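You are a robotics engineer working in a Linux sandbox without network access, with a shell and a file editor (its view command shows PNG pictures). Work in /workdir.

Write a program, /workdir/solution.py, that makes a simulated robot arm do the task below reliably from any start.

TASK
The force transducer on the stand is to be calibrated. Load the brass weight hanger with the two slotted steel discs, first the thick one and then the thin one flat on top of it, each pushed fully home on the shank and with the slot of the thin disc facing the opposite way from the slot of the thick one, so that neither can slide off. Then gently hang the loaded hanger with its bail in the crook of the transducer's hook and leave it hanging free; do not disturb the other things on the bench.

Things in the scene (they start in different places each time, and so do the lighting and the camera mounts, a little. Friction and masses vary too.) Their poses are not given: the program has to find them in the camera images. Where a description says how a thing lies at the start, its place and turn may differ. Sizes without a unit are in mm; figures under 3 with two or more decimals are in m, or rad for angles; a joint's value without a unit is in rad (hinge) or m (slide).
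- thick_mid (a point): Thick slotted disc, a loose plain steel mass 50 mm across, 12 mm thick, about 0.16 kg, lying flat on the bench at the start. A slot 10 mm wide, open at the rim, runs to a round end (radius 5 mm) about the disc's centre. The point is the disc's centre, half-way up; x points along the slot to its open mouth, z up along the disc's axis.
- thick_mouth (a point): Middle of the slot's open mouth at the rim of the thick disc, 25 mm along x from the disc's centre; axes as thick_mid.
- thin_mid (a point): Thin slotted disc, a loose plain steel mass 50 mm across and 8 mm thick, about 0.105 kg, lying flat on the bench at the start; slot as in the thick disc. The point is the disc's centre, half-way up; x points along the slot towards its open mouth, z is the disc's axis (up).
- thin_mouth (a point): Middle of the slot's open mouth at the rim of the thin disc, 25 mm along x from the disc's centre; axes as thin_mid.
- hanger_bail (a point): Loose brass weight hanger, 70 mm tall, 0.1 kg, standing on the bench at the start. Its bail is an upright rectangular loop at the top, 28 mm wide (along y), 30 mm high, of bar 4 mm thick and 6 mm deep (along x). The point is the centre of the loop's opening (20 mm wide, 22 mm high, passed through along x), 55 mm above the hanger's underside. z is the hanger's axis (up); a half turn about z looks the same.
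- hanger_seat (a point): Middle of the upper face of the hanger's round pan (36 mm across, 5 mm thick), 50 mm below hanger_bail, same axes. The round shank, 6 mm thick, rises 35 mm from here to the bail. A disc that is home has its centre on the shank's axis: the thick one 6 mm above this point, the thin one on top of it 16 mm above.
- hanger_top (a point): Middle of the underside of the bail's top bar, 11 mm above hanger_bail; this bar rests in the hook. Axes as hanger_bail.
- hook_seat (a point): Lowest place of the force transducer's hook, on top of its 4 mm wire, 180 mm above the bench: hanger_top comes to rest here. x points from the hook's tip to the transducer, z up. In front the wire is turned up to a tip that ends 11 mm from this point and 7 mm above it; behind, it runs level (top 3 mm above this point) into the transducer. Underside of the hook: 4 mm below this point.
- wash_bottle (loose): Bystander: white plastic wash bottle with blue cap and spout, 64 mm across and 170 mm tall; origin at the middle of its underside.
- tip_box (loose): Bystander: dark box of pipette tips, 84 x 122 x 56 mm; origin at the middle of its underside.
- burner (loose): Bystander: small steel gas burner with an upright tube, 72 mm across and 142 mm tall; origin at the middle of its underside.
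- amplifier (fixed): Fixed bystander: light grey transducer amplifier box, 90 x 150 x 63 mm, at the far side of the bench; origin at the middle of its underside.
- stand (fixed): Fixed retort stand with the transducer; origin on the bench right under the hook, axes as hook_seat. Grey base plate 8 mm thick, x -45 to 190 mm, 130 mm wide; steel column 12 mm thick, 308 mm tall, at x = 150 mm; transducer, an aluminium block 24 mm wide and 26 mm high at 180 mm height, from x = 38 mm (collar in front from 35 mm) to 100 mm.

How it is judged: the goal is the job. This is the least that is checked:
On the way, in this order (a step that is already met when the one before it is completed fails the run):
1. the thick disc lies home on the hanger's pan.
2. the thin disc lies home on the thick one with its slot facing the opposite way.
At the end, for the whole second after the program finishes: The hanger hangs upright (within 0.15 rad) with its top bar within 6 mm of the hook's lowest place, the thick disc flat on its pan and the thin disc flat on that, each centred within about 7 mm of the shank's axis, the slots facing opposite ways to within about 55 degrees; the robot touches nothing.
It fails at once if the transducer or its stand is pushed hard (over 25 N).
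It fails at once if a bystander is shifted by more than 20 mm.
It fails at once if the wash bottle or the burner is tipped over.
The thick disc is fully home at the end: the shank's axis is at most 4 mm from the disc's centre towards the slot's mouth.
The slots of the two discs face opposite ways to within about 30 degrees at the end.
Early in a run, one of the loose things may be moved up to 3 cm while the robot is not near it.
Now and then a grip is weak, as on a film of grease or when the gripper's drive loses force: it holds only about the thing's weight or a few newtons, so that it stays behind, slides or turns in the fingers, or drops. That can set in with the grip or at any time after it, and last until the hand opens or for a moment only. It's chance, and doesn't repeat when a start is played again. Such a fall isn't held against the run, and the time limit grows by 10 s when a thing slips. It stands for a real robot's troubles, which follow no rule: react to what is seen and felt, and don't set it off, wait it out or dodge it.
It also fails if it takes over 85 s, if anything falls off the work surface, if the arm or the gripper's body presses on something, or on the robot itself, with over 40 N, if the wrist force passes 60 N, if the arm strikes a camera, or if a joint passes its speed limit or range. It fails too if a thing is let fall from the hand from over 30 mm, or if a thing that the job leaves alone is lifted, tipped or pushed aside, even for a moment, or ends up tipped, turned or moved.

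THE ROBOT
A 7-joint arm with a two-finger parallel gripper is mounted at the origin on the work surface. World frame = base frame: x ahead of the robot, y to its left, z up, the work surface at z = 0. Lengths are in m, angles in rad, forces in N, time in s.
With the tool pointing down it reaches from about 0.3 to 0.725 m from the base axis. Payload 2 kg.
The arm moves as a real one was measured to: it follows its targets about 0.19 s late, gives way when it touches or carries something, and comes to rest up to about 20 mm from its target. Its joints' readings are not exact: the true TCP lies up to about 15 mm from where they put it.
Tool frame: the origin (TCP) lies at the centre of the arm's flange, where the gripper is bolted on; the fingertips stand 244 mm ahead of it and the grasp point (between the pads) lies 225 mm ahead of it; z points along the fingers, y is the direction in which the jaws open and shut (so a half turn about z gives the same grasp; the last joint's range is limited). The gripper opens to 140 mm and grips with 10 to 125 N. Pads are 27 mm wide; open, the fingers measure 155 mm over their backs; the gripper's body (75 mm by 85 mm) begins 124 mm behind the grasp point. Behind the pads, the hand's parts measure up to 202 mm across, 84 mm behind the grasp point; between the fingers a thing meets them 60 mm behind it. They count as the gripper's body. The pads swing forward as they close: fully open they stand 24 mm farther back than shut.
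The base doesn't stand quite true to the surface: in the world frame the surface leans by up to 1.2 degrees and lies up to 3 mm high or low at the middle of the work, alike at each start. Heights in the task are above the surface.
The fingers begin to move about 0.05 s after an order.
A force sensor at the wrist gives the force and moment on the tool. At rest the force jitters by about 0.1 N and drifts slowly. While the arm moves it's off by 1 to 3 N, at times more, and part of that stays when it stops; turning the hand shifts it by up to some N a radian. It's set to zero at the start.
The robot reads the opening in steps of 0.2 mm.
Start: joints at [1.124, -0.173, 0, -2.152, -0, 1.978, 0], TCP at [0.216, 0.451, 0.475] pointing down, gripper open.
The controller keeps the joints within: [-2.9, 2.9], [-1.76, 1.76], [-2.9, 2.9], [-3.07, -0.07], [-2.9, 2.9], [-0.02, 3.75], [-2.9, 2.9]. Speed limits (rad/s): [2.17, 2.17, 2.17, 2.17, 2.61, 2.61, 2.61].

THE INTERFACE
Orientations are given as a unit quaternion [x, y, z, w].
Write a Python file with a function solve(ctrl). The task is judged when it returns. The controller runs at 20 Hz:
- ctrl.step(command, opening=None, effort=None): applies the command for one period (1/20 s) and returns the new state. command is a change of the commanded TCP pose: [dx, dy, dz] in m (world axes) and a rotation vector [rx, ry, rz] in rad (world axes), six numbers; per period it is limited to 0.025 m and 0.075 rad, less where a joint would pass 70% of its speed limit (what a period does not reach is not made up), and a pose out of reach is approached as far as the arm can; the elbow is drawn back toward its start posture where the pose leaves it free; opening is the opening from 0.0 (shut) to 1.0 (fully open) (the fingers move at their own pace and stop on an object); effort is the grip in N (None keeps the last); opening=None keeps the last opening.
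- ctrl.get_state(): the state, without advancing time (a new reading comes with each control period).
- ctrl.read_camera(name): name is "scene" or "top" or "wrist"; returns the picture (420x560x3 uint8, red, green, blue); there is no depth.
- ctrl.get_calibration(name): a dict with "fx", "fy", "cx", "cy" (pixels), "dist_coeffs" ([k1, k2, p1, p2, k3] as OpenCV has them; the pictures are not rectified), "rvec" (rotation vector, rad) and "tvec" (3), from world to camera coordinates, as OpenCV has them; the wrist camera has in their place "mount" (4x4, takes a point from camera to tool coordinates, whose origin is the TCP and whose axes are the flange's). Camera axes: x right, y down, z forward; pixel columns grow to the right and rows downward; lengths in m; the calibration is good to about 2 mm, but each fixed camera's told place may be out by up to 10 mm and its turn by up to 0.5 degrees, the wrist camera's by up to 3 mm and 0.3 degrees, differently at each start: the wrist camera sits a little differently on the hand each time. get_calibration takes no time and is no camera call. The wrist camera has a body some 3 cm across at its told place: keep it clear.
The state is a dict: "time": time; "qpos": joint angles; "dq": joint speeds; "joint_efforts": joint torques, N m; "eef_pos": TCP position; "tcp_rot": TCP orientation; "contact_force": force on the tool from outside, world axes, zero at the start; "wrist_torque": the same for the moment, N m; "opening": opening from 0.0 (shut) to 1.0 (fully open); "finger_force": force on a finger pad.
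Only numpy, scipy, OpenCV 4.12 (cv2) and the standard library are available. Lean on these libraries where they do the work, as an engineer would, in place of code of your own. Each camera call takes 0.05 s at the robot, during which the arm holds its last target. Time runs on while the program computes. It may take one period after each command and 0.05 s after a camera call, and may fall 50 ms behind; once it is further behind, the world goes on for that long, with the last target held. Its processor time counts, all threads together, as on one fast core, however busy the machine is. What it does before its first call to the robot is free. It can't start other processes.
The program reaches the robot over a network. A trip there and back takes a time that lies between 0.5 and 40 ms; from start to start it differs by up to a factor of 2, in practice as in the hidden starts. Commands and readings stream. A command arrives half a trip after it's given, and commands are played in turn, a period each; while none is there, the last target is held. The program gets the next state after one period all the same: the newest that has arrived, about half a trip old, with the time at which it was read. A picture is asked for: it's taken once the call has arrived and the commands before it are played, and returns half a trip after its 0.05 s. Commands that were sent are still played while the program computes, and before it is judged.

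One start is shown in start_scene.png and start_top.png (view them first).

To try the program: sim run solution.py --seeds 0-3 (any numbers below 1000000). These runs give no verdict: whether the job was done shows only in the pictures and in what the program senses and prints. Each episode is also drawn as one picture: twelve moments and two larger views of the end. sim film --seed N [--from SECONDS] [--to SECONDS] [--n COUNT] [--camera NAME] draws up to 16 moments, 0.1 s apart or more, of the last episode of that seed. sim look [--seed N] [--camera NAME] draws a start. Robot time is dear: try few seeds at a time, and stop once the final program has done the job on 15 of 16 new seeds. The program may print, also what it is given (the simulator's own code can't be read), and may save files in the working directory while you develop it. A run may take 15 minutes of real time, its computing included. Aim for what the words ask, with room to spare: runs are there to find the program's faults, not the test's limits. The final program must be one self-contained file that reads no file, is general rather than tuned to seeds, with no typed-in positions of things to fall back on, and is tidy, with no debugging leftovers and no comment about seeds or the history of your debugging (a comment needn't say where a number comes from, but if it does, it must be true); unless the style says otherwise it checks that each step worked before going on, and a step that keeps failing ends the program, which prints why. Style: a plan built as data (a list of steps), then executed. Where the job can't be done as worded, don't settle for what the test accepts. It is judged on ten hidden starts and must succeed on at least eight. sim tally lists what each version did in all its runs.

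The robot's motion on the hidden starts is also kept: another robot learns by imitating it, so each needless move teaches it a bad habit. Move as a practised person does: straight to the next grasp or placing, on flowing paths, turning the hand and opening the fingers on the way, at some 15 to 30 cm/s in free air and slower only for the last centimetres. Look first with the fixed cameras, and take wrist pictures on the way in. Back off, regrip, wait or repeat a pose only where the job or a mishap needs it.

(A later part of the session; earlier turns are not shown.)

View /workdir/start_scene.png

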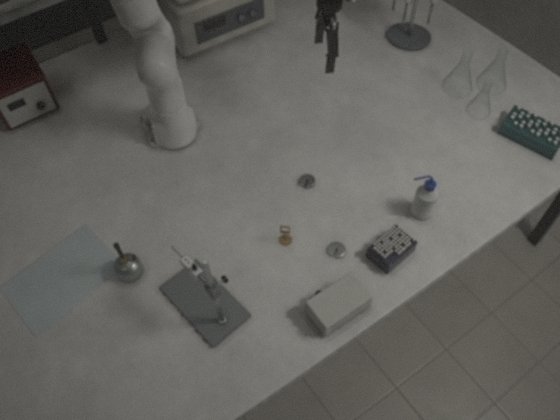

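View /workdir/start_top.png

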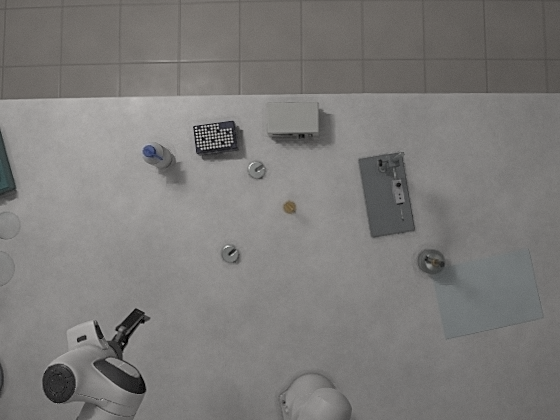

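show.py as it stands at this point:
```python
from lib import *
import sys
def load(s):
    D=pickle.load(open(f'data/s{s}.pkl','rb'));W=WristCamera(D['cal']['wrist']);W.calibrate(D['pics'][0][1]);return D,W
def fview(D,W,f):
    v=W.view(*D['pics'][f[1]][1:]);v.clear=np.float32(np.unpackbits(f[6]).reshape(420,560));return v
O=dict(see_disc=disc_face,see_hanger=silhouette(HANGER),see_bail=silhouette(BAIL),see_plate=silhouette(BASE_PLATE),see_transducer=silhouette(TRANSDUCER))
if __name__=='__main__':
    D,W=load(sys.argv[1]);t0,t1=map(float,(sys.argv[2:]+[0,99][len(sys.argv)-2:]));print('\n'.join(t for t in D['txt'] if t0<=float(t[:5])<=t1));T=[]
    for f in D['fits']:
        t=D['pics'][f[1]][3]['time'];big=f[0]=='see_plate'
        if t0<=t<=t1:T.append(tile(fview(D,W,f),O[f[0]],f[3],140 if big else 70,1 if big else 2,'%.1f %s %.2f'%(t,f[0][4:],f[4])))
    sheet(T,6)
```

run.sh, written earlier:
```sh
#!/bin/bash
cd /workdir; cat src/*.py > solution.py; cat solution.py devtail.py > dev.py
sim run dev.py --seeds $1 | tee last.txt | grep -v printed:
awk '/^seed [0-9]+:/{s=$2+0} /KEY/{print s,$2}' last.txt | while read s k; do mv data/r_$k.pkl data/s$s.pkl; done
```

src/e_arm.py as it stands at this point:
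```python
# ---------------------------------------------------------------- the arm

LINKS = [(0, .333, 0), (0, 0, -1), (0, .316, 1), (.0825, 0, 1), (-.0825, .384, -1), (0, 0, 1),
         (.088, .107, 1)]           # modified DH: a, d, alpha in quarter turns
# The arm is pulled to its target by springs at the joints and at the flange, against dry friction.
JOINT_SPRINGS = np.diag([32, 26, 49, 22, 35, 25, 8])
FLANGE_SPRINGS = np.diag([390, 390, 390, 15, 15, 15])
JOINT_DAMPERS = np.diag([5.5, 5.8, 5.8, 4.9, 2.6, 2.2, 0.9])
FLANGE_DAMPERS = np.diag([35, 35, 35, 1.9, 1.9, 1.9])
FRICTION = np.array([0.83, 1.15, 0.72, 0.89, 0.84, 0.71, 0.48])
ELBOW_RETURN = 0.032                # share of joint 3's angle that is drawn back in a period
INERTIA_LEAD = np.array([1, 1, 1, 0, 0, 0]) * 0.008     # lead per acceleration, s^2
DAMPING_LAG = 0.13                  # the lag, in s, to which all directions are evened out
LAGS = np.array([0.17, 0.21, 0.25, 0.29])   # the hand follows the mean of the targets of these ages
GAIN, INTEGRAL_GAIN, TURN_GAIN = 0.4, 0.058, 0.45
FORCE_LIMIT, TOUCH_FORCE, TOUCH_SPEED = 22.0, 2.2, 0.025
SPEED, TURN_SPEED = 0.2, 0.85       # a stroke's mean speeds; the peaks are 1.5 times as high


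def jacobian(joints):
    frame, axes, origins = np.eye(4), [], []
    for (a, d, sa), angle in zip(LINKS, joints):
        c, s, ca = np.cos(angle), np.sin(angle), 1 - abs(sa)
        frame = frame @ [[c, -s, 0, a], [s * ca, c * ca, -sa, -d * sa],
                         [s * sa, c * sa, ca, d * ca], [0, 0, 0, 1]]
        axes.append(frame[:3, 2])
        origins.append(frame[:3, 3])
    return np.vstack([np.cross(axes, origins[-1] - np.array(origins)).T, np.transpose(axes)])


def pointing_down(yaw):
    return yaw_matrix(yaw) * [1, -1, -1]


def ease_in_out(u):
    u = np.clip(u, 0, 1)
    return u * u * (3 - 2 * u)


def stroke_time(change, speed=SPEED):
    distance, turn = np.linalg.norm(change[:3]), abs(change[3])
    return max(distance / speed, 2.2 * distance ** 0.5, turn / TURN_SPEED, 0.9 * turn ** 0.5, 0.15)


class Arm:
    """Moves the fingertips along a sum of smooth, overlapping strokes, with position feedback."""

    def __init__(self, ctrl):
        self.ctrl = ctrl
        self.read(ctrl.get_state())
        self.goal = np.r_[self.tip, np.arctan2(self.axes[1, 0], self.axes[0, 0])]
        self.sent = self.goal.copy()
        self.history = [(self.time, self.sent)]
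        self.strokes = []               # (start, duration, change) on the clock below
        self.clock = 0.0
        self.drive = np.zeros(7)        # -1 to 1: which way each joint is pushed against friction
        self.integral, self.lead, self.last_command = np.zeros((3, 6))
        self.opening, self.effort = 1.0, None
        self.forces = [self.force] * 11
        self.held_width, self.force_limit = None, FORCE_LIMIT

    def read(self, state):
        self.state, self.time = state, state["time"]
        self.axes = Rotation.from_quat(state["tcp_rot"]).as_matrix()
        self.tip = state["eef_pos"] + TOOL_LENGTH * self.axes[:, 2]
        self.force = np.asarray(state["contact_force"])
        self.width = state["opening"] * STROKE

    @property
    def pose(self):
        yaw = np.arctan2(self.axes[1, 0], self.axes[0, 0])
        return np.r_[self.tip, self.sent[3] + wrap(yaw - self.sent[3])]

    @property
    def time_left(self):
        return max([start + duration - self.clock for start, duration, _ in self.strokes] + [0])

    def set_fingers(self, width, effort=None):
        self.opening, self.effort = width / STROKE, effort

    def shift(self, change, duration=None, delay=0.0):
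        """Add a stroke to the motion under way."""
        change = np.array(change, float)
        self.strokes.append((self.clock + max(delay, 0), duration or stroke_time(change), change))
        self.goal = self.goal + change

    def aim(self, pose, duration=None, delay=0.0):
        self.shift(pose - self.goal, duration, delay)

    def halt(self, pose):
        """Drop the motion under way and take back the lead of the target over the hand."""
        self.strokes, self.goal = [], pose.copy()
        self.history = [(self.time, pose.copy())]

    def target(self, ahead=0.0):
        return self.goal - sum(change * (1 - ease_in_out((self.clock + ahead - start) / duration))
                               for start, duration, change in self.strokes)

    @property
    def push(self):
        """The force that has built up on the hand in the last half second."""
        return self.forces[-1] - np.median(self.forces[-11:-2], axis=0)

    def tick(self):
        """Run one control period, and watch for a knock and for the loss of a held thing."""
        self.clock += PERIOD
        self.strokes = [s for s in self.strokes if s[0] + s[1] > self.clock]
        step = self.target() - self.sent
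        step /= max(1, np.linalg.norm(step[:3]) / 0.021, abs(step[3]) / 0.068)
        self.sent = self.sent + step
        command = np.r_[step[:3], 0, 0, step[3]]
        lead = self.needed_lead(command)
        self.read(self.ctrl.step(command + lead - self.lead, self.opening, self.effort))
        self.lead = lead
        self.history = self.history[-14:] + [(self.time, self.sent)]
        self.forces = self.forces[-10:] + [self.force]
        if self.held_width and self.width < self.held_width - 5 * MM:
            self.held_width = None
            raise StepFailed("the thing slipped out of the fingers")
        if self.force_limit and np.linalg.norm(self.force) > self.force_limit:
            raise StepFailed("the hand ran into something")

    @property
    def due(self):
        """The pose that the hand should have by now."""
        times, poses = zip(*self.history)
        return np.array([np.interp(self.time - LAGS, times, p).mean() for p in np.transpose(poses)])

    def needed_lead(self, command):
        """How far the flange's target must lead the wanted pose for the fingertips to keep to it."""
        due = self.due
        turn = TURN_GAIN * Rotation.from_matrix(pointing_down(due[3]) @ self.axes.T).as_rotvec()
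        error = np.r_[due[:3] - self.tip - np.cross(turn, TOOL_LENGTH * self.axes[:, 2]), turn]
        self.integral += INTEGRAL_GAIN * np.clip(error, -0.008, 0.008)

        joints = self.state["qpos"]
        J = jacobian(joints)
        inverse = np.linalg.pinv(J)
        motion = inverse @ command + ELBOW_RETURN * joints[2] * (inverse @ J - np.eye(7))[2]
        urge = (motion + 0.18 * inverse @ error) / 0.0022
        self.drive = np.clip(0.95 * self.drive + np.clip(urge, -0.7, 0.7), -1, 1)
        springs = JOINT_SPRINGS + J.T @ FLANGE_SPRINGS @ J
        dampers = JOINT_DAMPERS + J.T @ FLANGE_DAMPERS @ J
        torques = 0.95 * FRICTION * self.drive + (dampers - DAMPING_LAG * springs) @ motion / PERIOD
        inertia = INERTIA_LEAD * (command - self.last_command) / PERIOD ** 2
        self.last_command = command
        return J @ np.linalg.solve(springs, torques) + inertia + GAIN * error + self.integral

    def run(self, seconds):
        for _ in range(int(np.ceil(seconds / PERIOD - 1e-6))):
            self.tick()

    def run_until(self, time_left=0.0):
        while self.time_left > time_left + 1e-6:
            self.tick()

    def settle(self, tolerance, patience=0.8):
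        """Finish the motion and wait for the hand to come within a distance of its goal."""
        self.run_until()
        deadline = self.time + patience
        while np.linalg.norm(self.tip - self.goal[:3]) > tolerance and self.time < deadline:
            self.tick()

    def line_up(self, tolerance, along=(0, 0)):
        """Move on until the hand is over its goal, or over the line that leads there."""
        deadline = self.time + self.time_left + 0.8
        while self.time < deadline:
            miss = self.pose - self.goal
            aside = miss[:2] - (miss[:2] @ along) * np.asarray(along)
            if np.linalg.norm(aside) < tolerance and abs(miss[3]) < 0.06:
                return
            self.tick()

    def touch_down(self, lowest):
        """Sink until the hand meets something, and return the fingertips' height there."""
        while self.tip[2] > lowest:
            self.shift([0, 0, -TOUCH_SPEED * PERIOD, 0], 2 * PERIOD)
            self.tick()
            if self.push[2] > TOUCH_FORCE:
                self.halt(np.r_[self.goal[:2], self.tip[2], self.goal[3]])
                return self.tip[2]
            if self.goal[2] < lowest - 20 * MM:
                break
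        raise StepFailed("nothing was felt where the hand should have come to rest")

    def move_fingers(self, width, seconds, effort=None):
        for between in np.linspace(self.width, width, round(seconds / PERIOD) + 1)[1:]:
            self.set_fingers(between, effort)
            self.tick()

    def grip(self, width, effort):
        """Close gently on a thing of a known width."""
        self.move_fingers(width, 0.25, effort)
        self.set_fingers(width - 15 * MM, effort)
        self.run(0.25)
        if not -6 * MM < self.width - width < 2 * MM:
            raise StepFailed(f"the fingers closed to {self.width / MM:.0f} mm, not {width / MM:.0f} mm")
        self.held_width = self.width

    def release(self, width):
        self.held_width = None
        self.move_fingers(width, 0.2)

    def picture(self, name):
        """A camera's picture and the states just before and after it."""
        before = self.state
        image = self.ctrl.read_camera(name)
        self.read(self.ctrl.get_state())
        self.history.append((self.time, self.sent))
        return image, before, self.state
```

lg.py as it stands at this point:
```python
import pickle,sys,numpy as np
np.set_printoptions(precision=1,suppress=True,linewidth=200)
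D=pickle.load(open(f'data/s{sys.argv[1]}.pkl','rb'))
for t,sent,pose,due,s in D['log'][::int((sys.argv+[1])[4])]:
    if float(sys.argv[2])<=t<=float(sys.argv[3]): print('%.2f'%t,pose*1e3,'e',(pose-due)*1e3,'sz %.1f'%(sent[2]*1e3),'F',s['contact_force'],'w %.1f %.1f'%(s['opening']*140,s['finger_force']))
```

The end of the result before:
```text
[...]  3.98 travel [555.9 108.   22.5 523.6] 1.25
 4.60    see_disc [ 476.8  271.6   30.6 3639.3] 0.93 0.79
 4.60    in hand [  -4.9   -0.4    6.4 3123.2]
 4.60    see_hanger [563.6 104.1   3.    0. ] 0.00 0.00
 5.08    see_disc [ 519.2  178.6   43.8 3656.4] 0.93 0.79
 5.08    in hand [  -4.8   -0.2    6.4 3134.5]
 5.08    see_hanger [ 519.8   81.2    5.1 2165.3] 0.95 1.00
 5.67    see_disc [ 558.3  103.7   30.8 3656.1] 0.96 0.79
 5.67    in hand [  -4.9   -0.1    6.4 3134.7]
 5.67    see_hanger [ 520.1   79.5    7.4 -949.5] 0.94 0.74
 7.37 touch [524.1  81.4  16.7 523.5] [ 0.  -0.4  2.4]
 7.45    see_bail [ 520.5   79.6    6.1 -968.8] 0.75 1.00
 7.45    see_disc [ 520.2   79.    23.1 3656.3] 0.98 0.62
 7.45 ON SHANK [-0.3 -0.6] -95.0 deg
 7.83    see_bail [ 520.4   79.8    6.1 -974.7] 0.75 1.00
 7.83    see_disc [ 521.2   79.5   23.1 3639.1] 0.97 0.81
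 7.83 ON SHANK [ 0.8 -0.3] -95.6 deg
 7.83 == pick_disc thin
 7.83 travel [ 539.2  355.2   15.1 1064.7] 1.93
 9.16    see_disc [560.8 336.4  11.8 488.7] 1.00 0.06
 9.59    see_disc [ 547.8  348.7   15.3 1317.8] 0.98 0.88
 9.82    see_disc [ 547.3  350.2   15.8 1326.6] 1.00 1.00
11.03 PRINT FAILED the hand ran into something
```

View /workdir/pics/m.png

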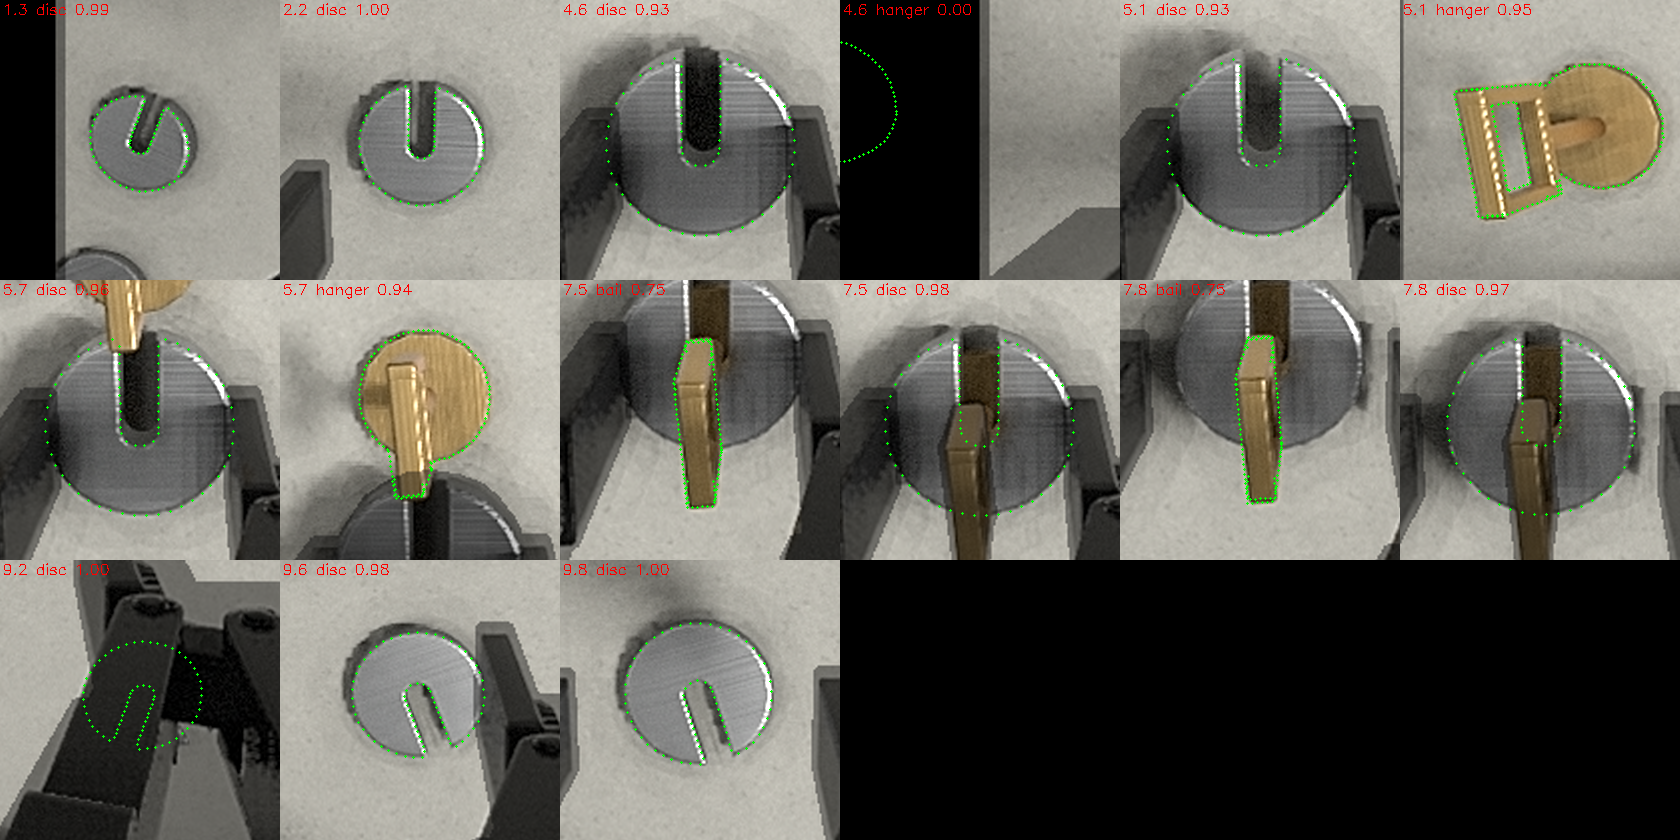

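```bash
cd /workdir; python3 lg.py 0 10.3 11.1; python3 lg.py 0 5.6 7.8 2; python3 - <<'E'
p='/workdir/src/e_arm.py';s=open(p).read()
s=s.replace("* 0.008  ","* 0.005  ")
s=s.replace("        self.strokes, self.goal = [], pose.copy()\n","        self.lead = self.lead + np.insert(self.sent - pose, 3, (0, 0))\n        self.strokes, self.goal, self.sent = [], pose.copy(), pose.copy()\n")
s=s.replace("np.linalg.norm(self.force) > self.force_limit","np.linalg.norm(self.forces[-2:], axis=1).min() > self.force_limit")
open(p,'w').write(s)
E
./run.sh 0; python3 show.py 0 7.9
```

View /workdir/pics/m.png

```text
10.32 [ 546.4  351.9   19.3 1032.5] e [-0.9  1.7 -0.6  2.7] sz 17.4 F [ 0.3 -0.  -0.2] w 65.9 0.0
10.38 [ 546.8  351.5   17.8 1031.6] e [-0.5  1.3 -2.2  1.7] sz 15.5 F [ 0.2 -0.1 -0.1] w 65.9 0.0
10.43 [ 547.2  351.2   16.6 1031. ] e [-0.1  1.1 -3.2  1.1] sz 13.6 F [ 0.4  0.1 -0. ] w 65.9 0.0
10.47 [ 547.4  351.1   15.6 1030.7] e [ 0.1  0.9 -3.7  0.7] sz 11.6 F [ 0.4  0.2 -0.3] w 65.9 0.0
10.53 [ 547.4  351.    15.  1030.5] e [ 0.1  0.8 -3.2  0.5] sz 9.7 F [ 0.   0.2 -0.3] w 65.9 0.0
10.57 [ 547.5  350.9   14.7 1030.4] e [ 0.2  0.8 -1.9  0.4] sz 8.0 F [-0.1  0.2 -0. ] w 65.9 0.0
10.62 [ 547.6  351.    14.5 1030.3] e [ 0.3  0.8 -0.2  0.4] sz 6.6 F [0.  0.2 0.2] w 65.9 0.0
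10.68 [ 547.7  351.    14.2 1030.2] e [0.4 0.8 1.4 0.2] sz 5.3 F [0.1 0.2 0.5] w 65.9 0.0
10.72 [ 547.9  350.9   13.7 1030. ] e [0.6 0.8 2.8 0.1] sz 4.1 F [0.1 0.  0.4] w 65.9 0.0
10.78 [ 548.2  350.9   12.9 1029.8] e [ 0.9  0.7  3.8 -0.1] sz 2.8 F [-0.2  0.1  0.5] w 65.9 0.0
10.82 [ 548.4  350.8   11.6 1029.7] e [ 1.1  0.6  4.1 -0.3] sz 1.6 F [ 0.  -0.3  0.6] w 65.9 0.0
10.88 [ 548.5  350.6    9.9 1029.5] e [ 1.2  0.5  3.8 -0.4] sz 0.3 F [-0.1  0.1  0.5] w 65.9 0.0
10.93 [ 548.5  350.5    7.8 1029.5] e [ 1.2  0.4  3.  -0.4] sz -0.9 F [ 0.1 -0.1 -0.1] w 65.9 0.0
10.97 [ 548.5  350.4    5.5 1029.6] e [ 1.2  0.2  1.9 -0.3] sz -2.2 F [ 0.3 -0.2 -0.1] w 65.9 0.0
5.67 [562.8 103.6  23.7 522.5] e [-1.1 -2.9 -1.  -1.1] sz 24.7 F [ 1.6 -1.  -1.7] w 47.2 37.3
5.77 [563.2 101.4  23.7 523.2] e [-0.6 -5.2 -1.  -0.4] sz 25.5 F [ 1.5 -1.  -2. ] w 47.2 37.3
5.87 [563.3 101.3  23.7 523.4] e [-0.5 -5.2 -1.  -0.2] sz 26.8 F [ 1.4 -0.6 -1.9] w 47.2 37.3
5.97 [562.3 102.   24.4 524.5] e [-0.4 -3.4 -0.9  0.9] sz 27.0 F [ 1.9 -0.8 -1.6] w 47.2 37.3
6.07 [559.9 102.8  25.7 525.4] e [ 0.1 -0.  -0.7  1.8] sz 27.0 F [ 1.5 -0.  -1.7] w 47.2 37.3
6.17 [556.9 102.4  27.  525.5] e [ 1.1  2.4 -0.   1.9] sz 27.0 F [ 1.2 -0.2 -1.6] w 47.2 37.3
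6.27 [554.  100.2  27.8 524.6] e [1.7 2.2 0.8 1. ] sz 27.0 F [ 1.2 -0.6 -1.9] w 47.2 37.3
6.37 [550.2  96.4  27.9 522.3] e [ 1.1  0.3  0.9 -1.3] sz 27.0 F [ 1.6 -0.6 -1.7] w 47.2 37.3
6.47 [545.3  92.5  27.6 519.7] e [-0.  -1.5  0.6 -3.9] sz 27.0 F [ 0.9 -0.8 -1.6] w 47.2 37.3
6.57 [540.1  89.6  27.3 519.5] e [-0.3 -1.6  0.3 -4.1] sz 27.0 F [ 0.8 -1.1 -2.1] w 47.2 37.3
6.67 [535.1  87.5  27.3 521.1] e [ 0.1 -0.6  0.3 -2.5] sz 25.1 F [ 1.6 -0.6 -1.9] w 47.2 37.3
6.77 [531.   86.   27.1 522.2] e [ 0.9  0.7  0.2 -1.4] sz 22.6 F [ 1.  -0.7 -1.7] w 47.2 37.3
6.87 [527.7  84.4  25.9 522.8] e [ 1.5  1.2  0.2 -0.8] sz 20.1 F [ 0.7 -0.3 -1.4] w 47.2 37.3
6.97 [526.   82.8  23.9 523. ] e [ 1.9  0.8  0.5 -0.6] sz 17.6 F [ 1.  -0.6 -1.5] w 47.2 37.3
7.07 [524.5  81.4  21.5 522.8] e [ 0.7 -0.4  0.6 -0.8] sz 15.1 F [ 1.  -0.7 -1.6] w 47.2 37.3
7.17 [523.3  80.6  19.  522.7] e [-0.5 -1.1  0.7 -0.9] sz 12.6 F [ 1.3 -0.2 -1.2] w 47.2 37.3
7.27 [523.   80.8  16.8 523. ] e [-0.8 -1.   0.9 -0.6] sz 10.1 F [ 0.7 -0.5 -0.1] w 47.2 37.5
7.45 [524.7  81.8  16.6 523.8] e [ 0.9  0.1 -0.1  0.2] sz 7.6 F [ 0.9 -1.1  3.1] w 47.2 37.7
7.55 [525.4  82.1  16.5 523.7] e [1.6 0.4 0.2 0.1] sz 16.7 F [ 1.8 -0.5 -0.3] w 49.7 7.3
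7.65 [525.4  82.2  16.4 523.9] e [1.6 0.4 3.6 0.3] sz 16.7 F [ 1.7 -0.6  1.1] w 58.8 0.0
seed 0: ran (23.84 s, 0.3 s of it while the program computed)
  peaks (forces smoothed over 0.04 s; joint_speed as a share of its limit): {'wrist_N': 8.41, 'joint_speed': 0.62}
    KEY 0.04373
     6.94 ON SHANK [ 1.3 -0.3] -94.1 deg
     7.33 ON SHANK [ 2.1 -0.1] -93.9 deg
    14.81 ON SHANK [-1.1 -0.6] -46.1 deg
    15.19 ON SHANK [ 0.2 -0.5] 81.9 deg
seed 0 drawn, picture: /workdir/pics/film_9_0.png
1 run
 8.65    see_disc [ 560.6  335.    10.6 -139.6] 1.00 0.04
 9.08    see_disc [ 547.7  348.6   15.4 1326.5] 1.00 0.88
 9.32    see_disc [ 547.3  350.2   16.  1326.6] 1.00 1.00
10.47 touch [ 548.9  350.4    3.5 1031.2] [-0.9 -0.4  8.2]
11.07 grip [ 547.6  349.6    6.3 1029.5] 48.1 34.8
11.07 == load_disc thin
11.07 travel [477.5  56.1  33.3 217.5] 1.96
12.84    see_disc [484.7  79.6 123.  584.9] 0.82 0.76
12.84    in hand [ -0.1  -0.3   9.1 293.6]
12.84    see_bail [ 521.5   81.7   11.3 2092.5] 1.00 0.16
13.28    see_disc [477.5  56.1  60.  558. ] 0.95 0.79
13.28    in hand [  0.4  -0.4   9.1 337.8]
13.28    see_bail [ 518.5   78.1   11.3 -995.5] 0.77 0.66
14.72 touch [518.7  78.7  23.6 219. ] [-2.  -0.8  7.6]
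14.81    see_bail [ 518.2   78.8   11.3 -975.5] 0.86 1.00
14.81    see_disc [ 517.1   78.2   36.3 4503. ] 0.66 0.57
14.81 ON SHANK [-1.1 -0.6] -46.1 deg
15.19    see_bail [ 518.4   78.9   11.3 -975. ] 0.82 1.00
15.19    see_disc [518.6  78.4  36.3 453.9] 0.85 0.74
15.19 ON SHANK [ 0.2 -0.5] 81.9 deg
15.19 == pick_hanger
17.24 grip [ 518.7   78.8   44.9 -977.7] 26.4 34.6
17.24 == hang
17.32    see_bail [ 517.8   78.    11.3 -956.8] 0.94 0.50
17.32    in hand [  0.1  -1.3 -33.6  20.8]
17.32 travel [ 562.3 -208.5  171.9   83.9] 1.70
18.45    see_plate [ 577.4 -215.9   16.7   94.9] 0.40 0.11
18.93    see_plate [ 600.4 -217.6   11.4   79.9] 0.84 0.24
19.37    see_transducer [ 599.3 -215.7   11.3  104.2] 0.81 0.45
19.84    see_transducer [ 599.  -215.7   11.3  103.7] 0.89 0.47
21.29 touch [ 600.2 -215.2  160.8   84.3] [-0.9  0.7  4.2]
```

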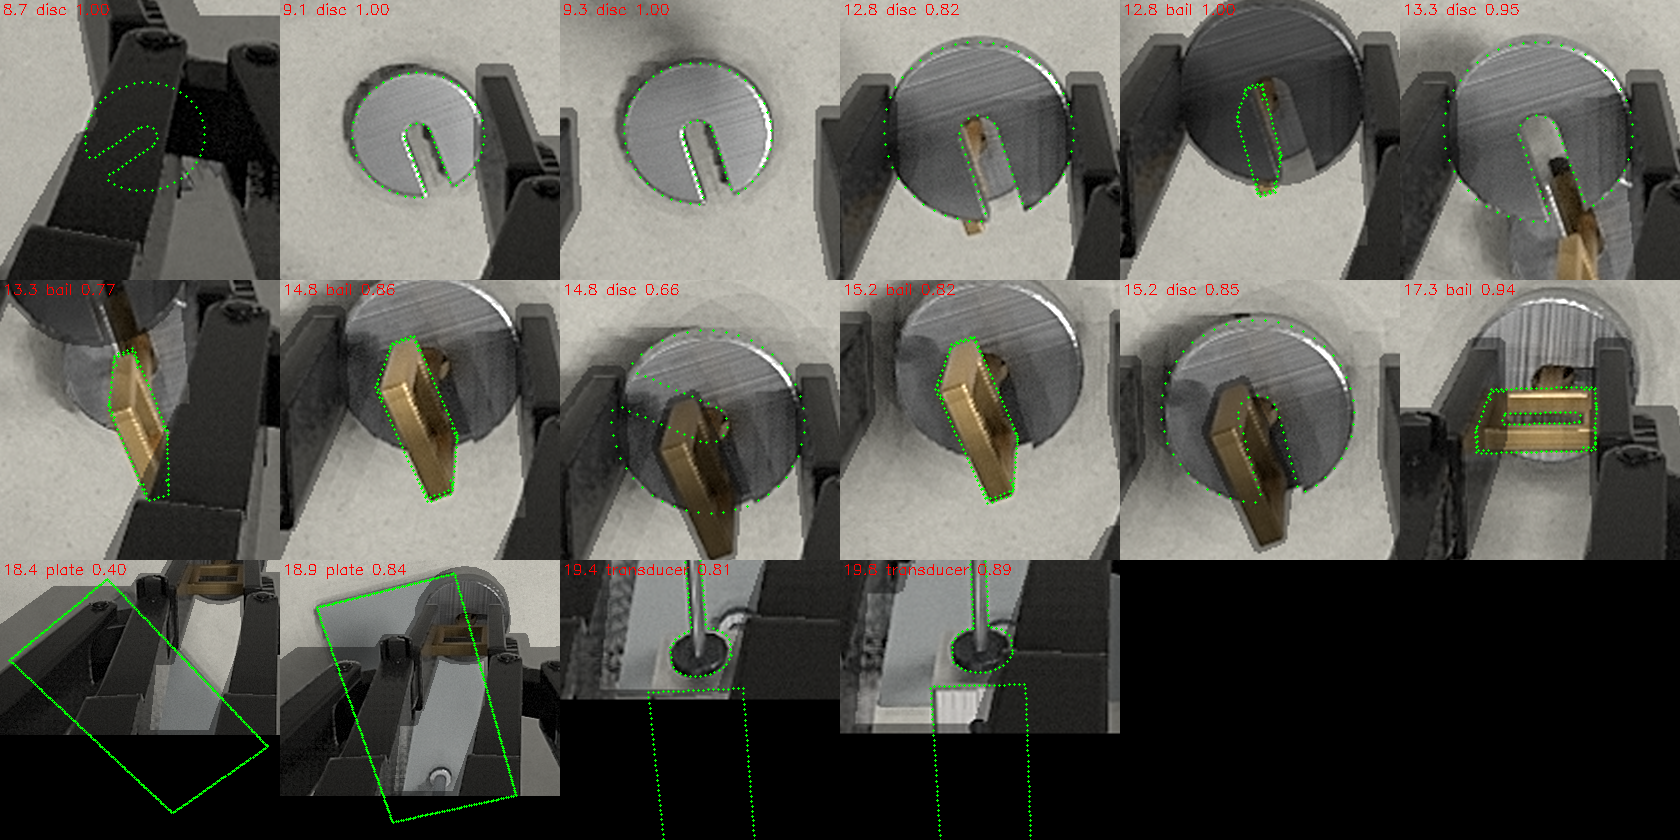

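View /workdir/pics/film_9_0.png

```bash
cd /workdir; python3 show.py 0 0 7.9; python3 lg.py 0 3.2 4.2 2;python3 lg.py 0 6.3 7.5;  python3 lg.py 0 20 22.2 2; cat > raw.py <<'E'
import pickle,sys,cv2,numpy as np
D=pickle.load(open(f'data/s{sys.argv[1]}.pkl','rb'));T=[]
for p in D['pics']:
    if float(sys.argv[2])<=p[3]['time']<=float(sys.argv[3]):
        im=(p[1]*1.3).clip(0,255).astype('u1');cv2.putText(im,'%.2f'%p[3]['time'],(2,14),0,.5,(255,0,0));T.append(im)
T+=[T[0]*0]*(-len(T)%3);cv2.imwrite('pics/r.png',np.vstack([np.hstack(T[i:i+3]) for i in range(0,len(T),3)])[...,::-1])
E
python3 raw.py 0 17 30
```

View /workdir/pics/r.png

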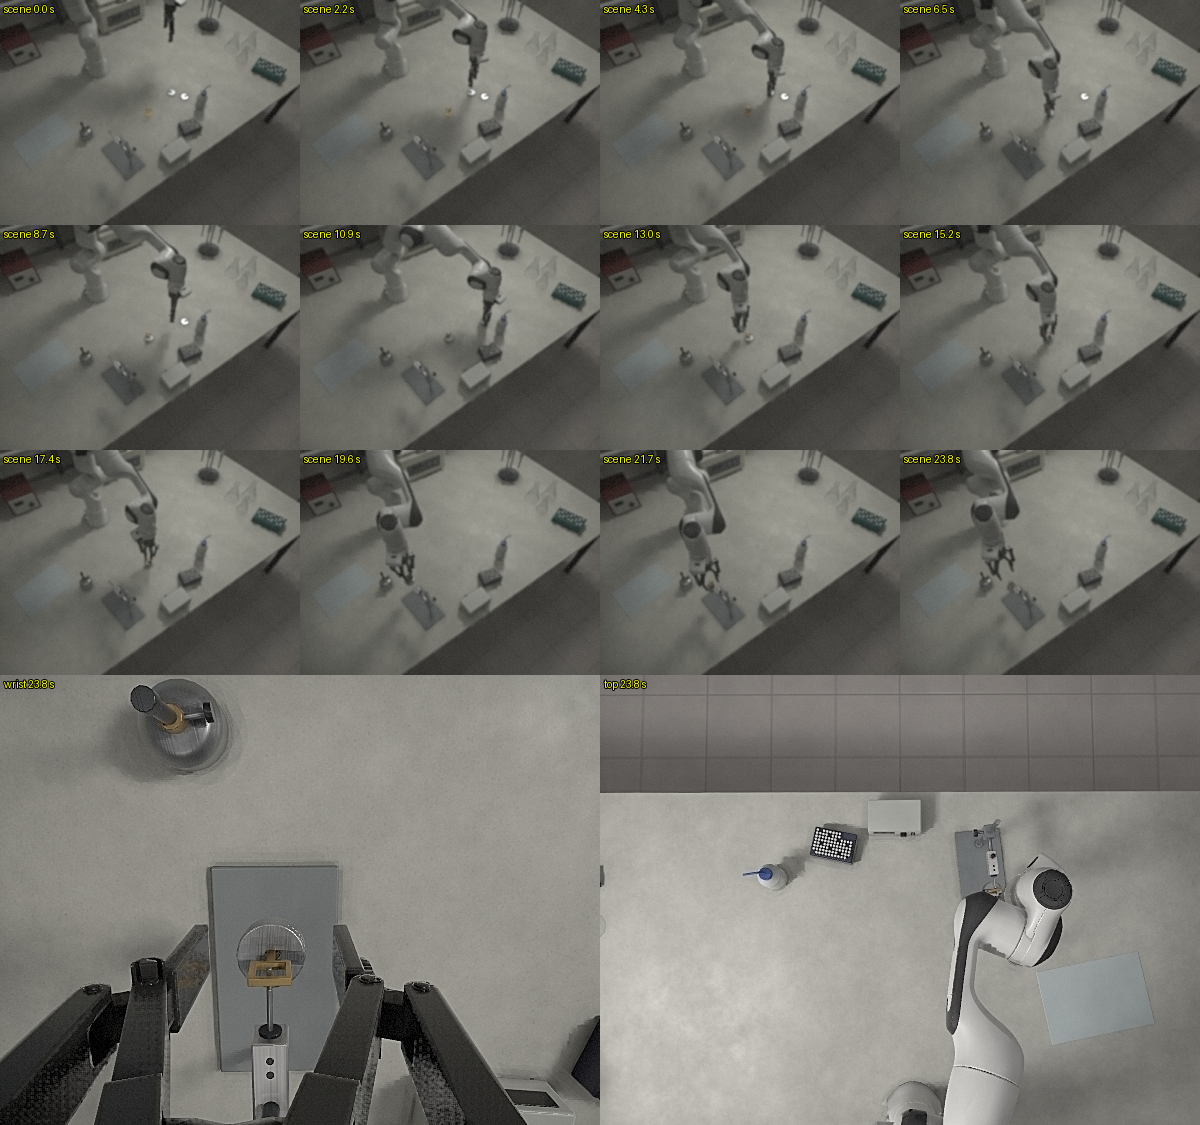

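```text
 0.30 survey True {'thick': array([ 464. ,  305.4,   15. , 3665.2]), 'thin': array([ 539.2,  355.2,   11. , 1361.4])} [516.  85.   3.   0.] [ 598.4 -206.1    0.   104.7]
 0.30 == pick_disc thick
 0.30 travel [464.  305.4  19.1 523.6] 1.77
 1.33    see_disc [ 471.8  301.6   20.3 3656.4] 0.99 1.00
 2.12    see_disc [ 470.5  300.4   21.2 3630.5] 1.00 1.00
 3.32 touch [471.8 300.5   4.  487.3] [-3.8 -3.6 23.7]
 3.92 grip [471.  301.3   7.9 488.2] 47.7 36.4
 3.92 == load_disc thick
 3.92 travel [555.8 108.   17.  523.6] 1.24
 4.54    see_disc [ 479.5  274.7   31.4 3647.4] 0.96 0.76
 4.54    in hand [   -2.1    -0.1    11.9 -3129.4]
 4.54    see_hanger [559.1 113.1   3.    0. ] 0.00 0.00
 5.03    see_disc [ 521.2  176.2   44.6 3656.3] 0.91 0.75
 5.03    in hand [   -2.1    -0.1    11.9 -3138.5]
 5.03    see_hanger [ 519.8   81.3    5.3 2164.8] 0.94 1.00
 5.56    see_disc [ 559.1  105.6   30.4 3665. ] 0.96 0.76
 5.56    in hand [   -2.1    -0.     11.9 -3135. ]
 5.56    see_hanger [ 519.7   79.6    7.4 -967.2] 0.92 0.78
 6.86 touch [522.1  80.4  16.4 523.7] [-0.8  0.3  4.4]
 6.94    see_bail [ 517.1   78.5   11.3 -983.7] 0.80 1.00
 6.94    see_disc [ 518.4   78.2   28.3 3656.5] 0.88 0.58
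 6.94 ON SHANK [ 1.3 -0.3] -94.1 deg
 7.33    see_bail [ 517.5   78.8   11.3 -988. ] 0.86 1.00
 7.33    see_disc [ 519.7   78.6   28.3 3656.2] 0.84 0.79
 7.33 ON SHANK [ 2.1 -0.1] -93.9 deg
 7.33 == pick_disc thin
 7.33 travel [ 539.2  355.2   15.1 1064.7] 1.94
3.22 [472.  300.4   6.3 487.6] e [ 1.5  0.1  0.6 -1.3] sz -0.0 F [ 1.6 -0.9  0.4] w 65.9 0.0
3.32 [471.8 300.5   4.  487.3] e [ 1.3  0.1  0.  -1.6] sz 4.0 F [-2.2 -4.3 23.5] w 66.1 14.0
3.42 [472.1 300.7   4.1 485.3] e [ 1.6  0.3  0.  -3.6] sz 9.0 F [-0.8 -1.9  7. ] w 66.1 3.2
3.52 [472.4 300.8   4.6 485.8] e [ 1.9  0.4  0.1 -3.1] sz 9.0 F [ 1.2 -0.6 -0.1] w 64.1 0.0
3.62 [473.1 300.    5.3 486.9] e [ 2.6 -0.4 -1.8 -2. ] sz 9.0 F [ 1.  -1.  -0.6] w 57.7 0.0
3.72 [472.8 300.5   6.3 487.2] e [ 2.3  0.1 -2.7 -1.7] sz 9.0 F [ 1.3 -0.6 -0.4] w 51.3 0.0
3.82 [472.7 301.3   7.9 487.8] e [ 2.2  1.  -1.1 -1.2] sz 9.0 F [ 2.1 -0.6 -1.2] w 47.7 36.4
3.92 [471.  301.3   7.9 488.2] e [ 0.5  0.9 -1.1 -0.7] sz 9.0 F [ 1.3 -0.5 -2. ] w 47.7 36.4
4.02 [468.9 300.5   7.1 488.5] e [-1.6  0.2 -1.9 -0.4] sz 10.8 F [ 0.7 -0.3 -0.9] w 47.7 36.5
4.12 [468.7 300.3   7.4 488.8] e [-1.8 -0.1 -1.7 -0.2] sz 15.1 F [ 1.4 -0.6 -1.8] w 47.7 36.4
6.31 [541.1  91.   21.7 522.6] e [ 0.9 -0.6  0.2 -1. ] sz 21.5 F [ 1.  -0.7 -1.7] w 47.2 41.2
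6.36 [538.3  89.2  21.7 522.4] e [ 0.7 -1.   0.2 -1.2] sz 21.5 F [ 1.5 -0.8 -1.6] w 47.2 41.2
6.41 [535.5  87.5  21.6 522.4] e [ 0.5 -1.1  0.1 -1.2] sz 20.9 F [ 1.3 -0.8 -1.8] w 47.2 41.2
6.46 [532.7  86.1  21.4 522.4] e [ 0.4 -0.9 -0.  -1.2] sz 19.6 F [ 1.2 -0.8 -1.9] w 47.2 41.2
6.51 [530.1  84.8  21.3 522.5] e [ 0.4 -0.7 -0.2 -1.1] sz 18.4 F [ 0.4 -1.  -1.7] w 47.2 41.2
6.56 [527.8  83.8  21.  522.6] e [ 0.5 -0.3 -0.4 -1. ] sz 17.1 F [ 0.5 -1.2 -1.8] w 47.2 41.2
6.61 [525.8  82.9  20.5 522.7] e [ 0.6  0.1 -0.5 -0.9] sz 15.9 F [ 1.  -0.6 -1.9] w 47.2 41.2
6.66 [524.1  82.1  19.8 522.9] e [ 0.6  0.3 -0.4 -0.7] sz 14.6 F [ 1.2 -0.4 -1.4] w 47.2 41.3
6.71 [523.2  81.5  18.9 523.2] e [ 0.9  0.4 -0.2 -0.4] sz 13.4 F [ 1.5 -0.3 -1.6] w 47.2 41.3
6.76 [522.4  80.9  17.8 523.5] e [ 0.9  0.3 -0.1 -0.1] sz 12.1 F [ 1.  -0.5 -1.6] w 47.2 41.3
6.81 [521.8  80.4  16.8 523.6] e [ 0.6 -0.   0.2  0.1] sz 10.9 F [ 0.8 -0.5  0.1] w 47.2 41.5
6.94 [523.1  80.5  16.5 523.7] e [2.  0.1 0.1 0.1] sz 16.4 F [ 1.1 -0.3  1.3] w 47.2 41.5
6.99 [523.3  80.6  16.3 523.5] e [ 2.2  0.1 -0.1 -0.1] sz 16.4 F [ 0.8 -0.4  2.6] w 47.2 41.6
7.04 [523.6  80.6  16.2 523.4] e [ 2.5  0.2 -0.2 -0.2] sz 16.4 F [ 1.5 -0.3 -0. ] w 49.5 9.4
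7.09 [523.3  80.6  15.9 523.6] e [ 2.2  0.1 -0.5  0. ] sz 16.4 F [ 0.6 -0.3 -0.4] w 54.3 0.0
7.14 [523.3  80.4  15.9 524.5] e [ 2.2 -0.  -0.5  0.9] sz 16.4 F [ 0.9 -0.4  0.3] w 58.8 0.0
7.19 [523.3  80.3  15.9 524.9] e [ 2.2 -0.1 -0.5  1.3] sz 17.0 F [ 1.3 -0.3  0. ] w 63.6 0.0
7.33 [523.5  80.7  16.7 525.7] e [2.3 0.3 0.2 2.1] sz 18.4 F [ 1.6 -0.5 -0.4] w 65.9 0.0
7.38 [523.1  80.9  17.7 525.8] e [2.  0.5 1.  2.2] sz 21.2 F [ 1.6 -0.5 -0.4] w 65.9 0.0
7.42 [522.6  81.2  19.  525.9] e [1.5 0.7 1.6 2.3] sz 26.0 F [ 1.1 -0.5 -0.5] w 65.9 0.0
7.47 [522.2  81.3  20.4 526. ] e [1.  0.9 2.5 2.4] sz 32.2 F [ 1.6 -0.6 -0.7] w 65.9 0.0
20.04 [ 572.7 -217.1  169.6   82.2] e [-2.5 -0.2 -2.3 -1.1] sz 171.9 F [ 0.9 -1.4 -3.7] w 26.4 34.3
20.14 [ 575.4 -217.8  170.7   82.8] e [-0.8 -1.  -1.2 -0.5] sz 171.9 F [ 1.3 -1.8 -3.7] w 26.4 34.3
20.24 [ 579.7 -218.3  171.9   84.8] e [ 0.9 -1.8 -0.   1.6] sz 171.9 F [ 1.3 -1.9 -3.8] w 26.4 34.3
20.34 [ 584.6 -217.9  172.2   86. ] e [ 1.5 -1.8  0.2  2.8] sz 171.9 F [ 1.8 -2.1 -3.5] w 26.4 34.3
20.44 [ 589.1 -216.9  171.6   86.4] e [ 1.2 -1.3 -0.3  3.3] sz 171.9 F [ 2.2 -1.5 -3.6] w 26.4 34.3
20.54 [ 593.1 -215.8  170.8   86.5] e [ 0.4 -0.8 -1.1  3.4] sz 171.9 F [ 2.1 -1.6 -3.6] w 26.4 34.3
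20.64 [ 596.1 -214.8  170.2   86.5] e [-0.2 -0.2 -1.7  3.5] sz 170.0 F [ 2.4 -1.9 -4.2] w 26.4 34.3
20.74 [ 597.4 -213.9  169.6   86.4] e [-0.9  0.5 -2.2  3.5] sz 167.5 F [ 1.3 -1.2 -4.1] w 26.4 34.3
20.84 [ 597.5 -213.4  168.9   85.9] e [-1.2  1.  -1.7  3. ] sz 165.0 F [ 1.8 -1.6 -3.4] w 26.4 34.3
20.94 [ 597.7 -213.5  168.1   85.3] e [-1.1  0.9 -0.2  2.4] sz 162.5 F [ 1.5 -1.7 -3.7] w 26.4 34.3
21.04 [ 598.1 -214.1  166.6   84.8] e [-0.6  0.3  0.8  1.9] sz 160.0 F [ 1.5 -1.6 -3.5] w 26.4 34.3
21.14 [ 598.8 -214.8  164.4   84.4] e [ 0.1 -0.4  1.1  1.5] sz 157.5 F [ 1.7 -1.4 -3.3] w 26.4 34.3
21.24 [ 599.6 -215.1  161.5   84.2] e [ 0.9 -0.7  0.7  1.2] sz 155.0 F [ 2.7 -1.6 -2.4] w 26.4 34.4
21.34 [ 600.3 -215.2  160.8   84.2] e [ 1.6 -0.8 -0.   1.3] sz 160.8 F [ 0.3 -1.1  2.6] w 26.4 34.8
21.44 [ 600.4 -215.3  160.9   84.1] e [ 1.6 -0.9  0.1  1.1] sz 160.8 F [ 0.7 -1.   0.5] w 26.4 34.7
21.54 [ 600.6 -215.2  161.3   84. ] e [ 1.9 -0.8  0.5  1.1] sz 160.8 F [ 1.7 -1.4 -0.3] w 38.3 0.0
21.64 [ 601.2 -215.1  163.3   84. ] e [ 2.5 -0.7  2.4  1. ] sz 160.8 F [ 1.8 -1.1 -0.5] w 58.1 0.0
21.74 [ 601.9 -215.1  165.8   83.9] e [ 3.2 -0.7  4.9  1. ] sz 162.1 F [ 2.  -1.3 -0. ] w 65.9 0.0
21.84 [ 601.9 -215.1  167.2   83.8] e [ 3.2 -0.6  6.4  0.9] sz 170.9 F [ 2.4 -1.2  0. ] w 65.9 0.0
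21.94 [ 600.5 -215.2  168.4   83.9] e [ 2.4 -0.7  6.5  0.9] sz 184.6 F [ 2.6 -1.2 -0.2] w 65.9 0.0
22.04 [ 595.8 -214.9  172.    83.2] e [ 1.1 -0.1  3.8  0.3] sz 199.3 F [ 2.2 -1.3 -0.8] w 65.9 0.0
22.14 [ 589.6 -215.1  180.1   82.2] e [ 1.5  0.4 -0.3 -0.7] sz 211.0 F [ 2.6 -1.3 -1.2] w 65.9 0.0
```

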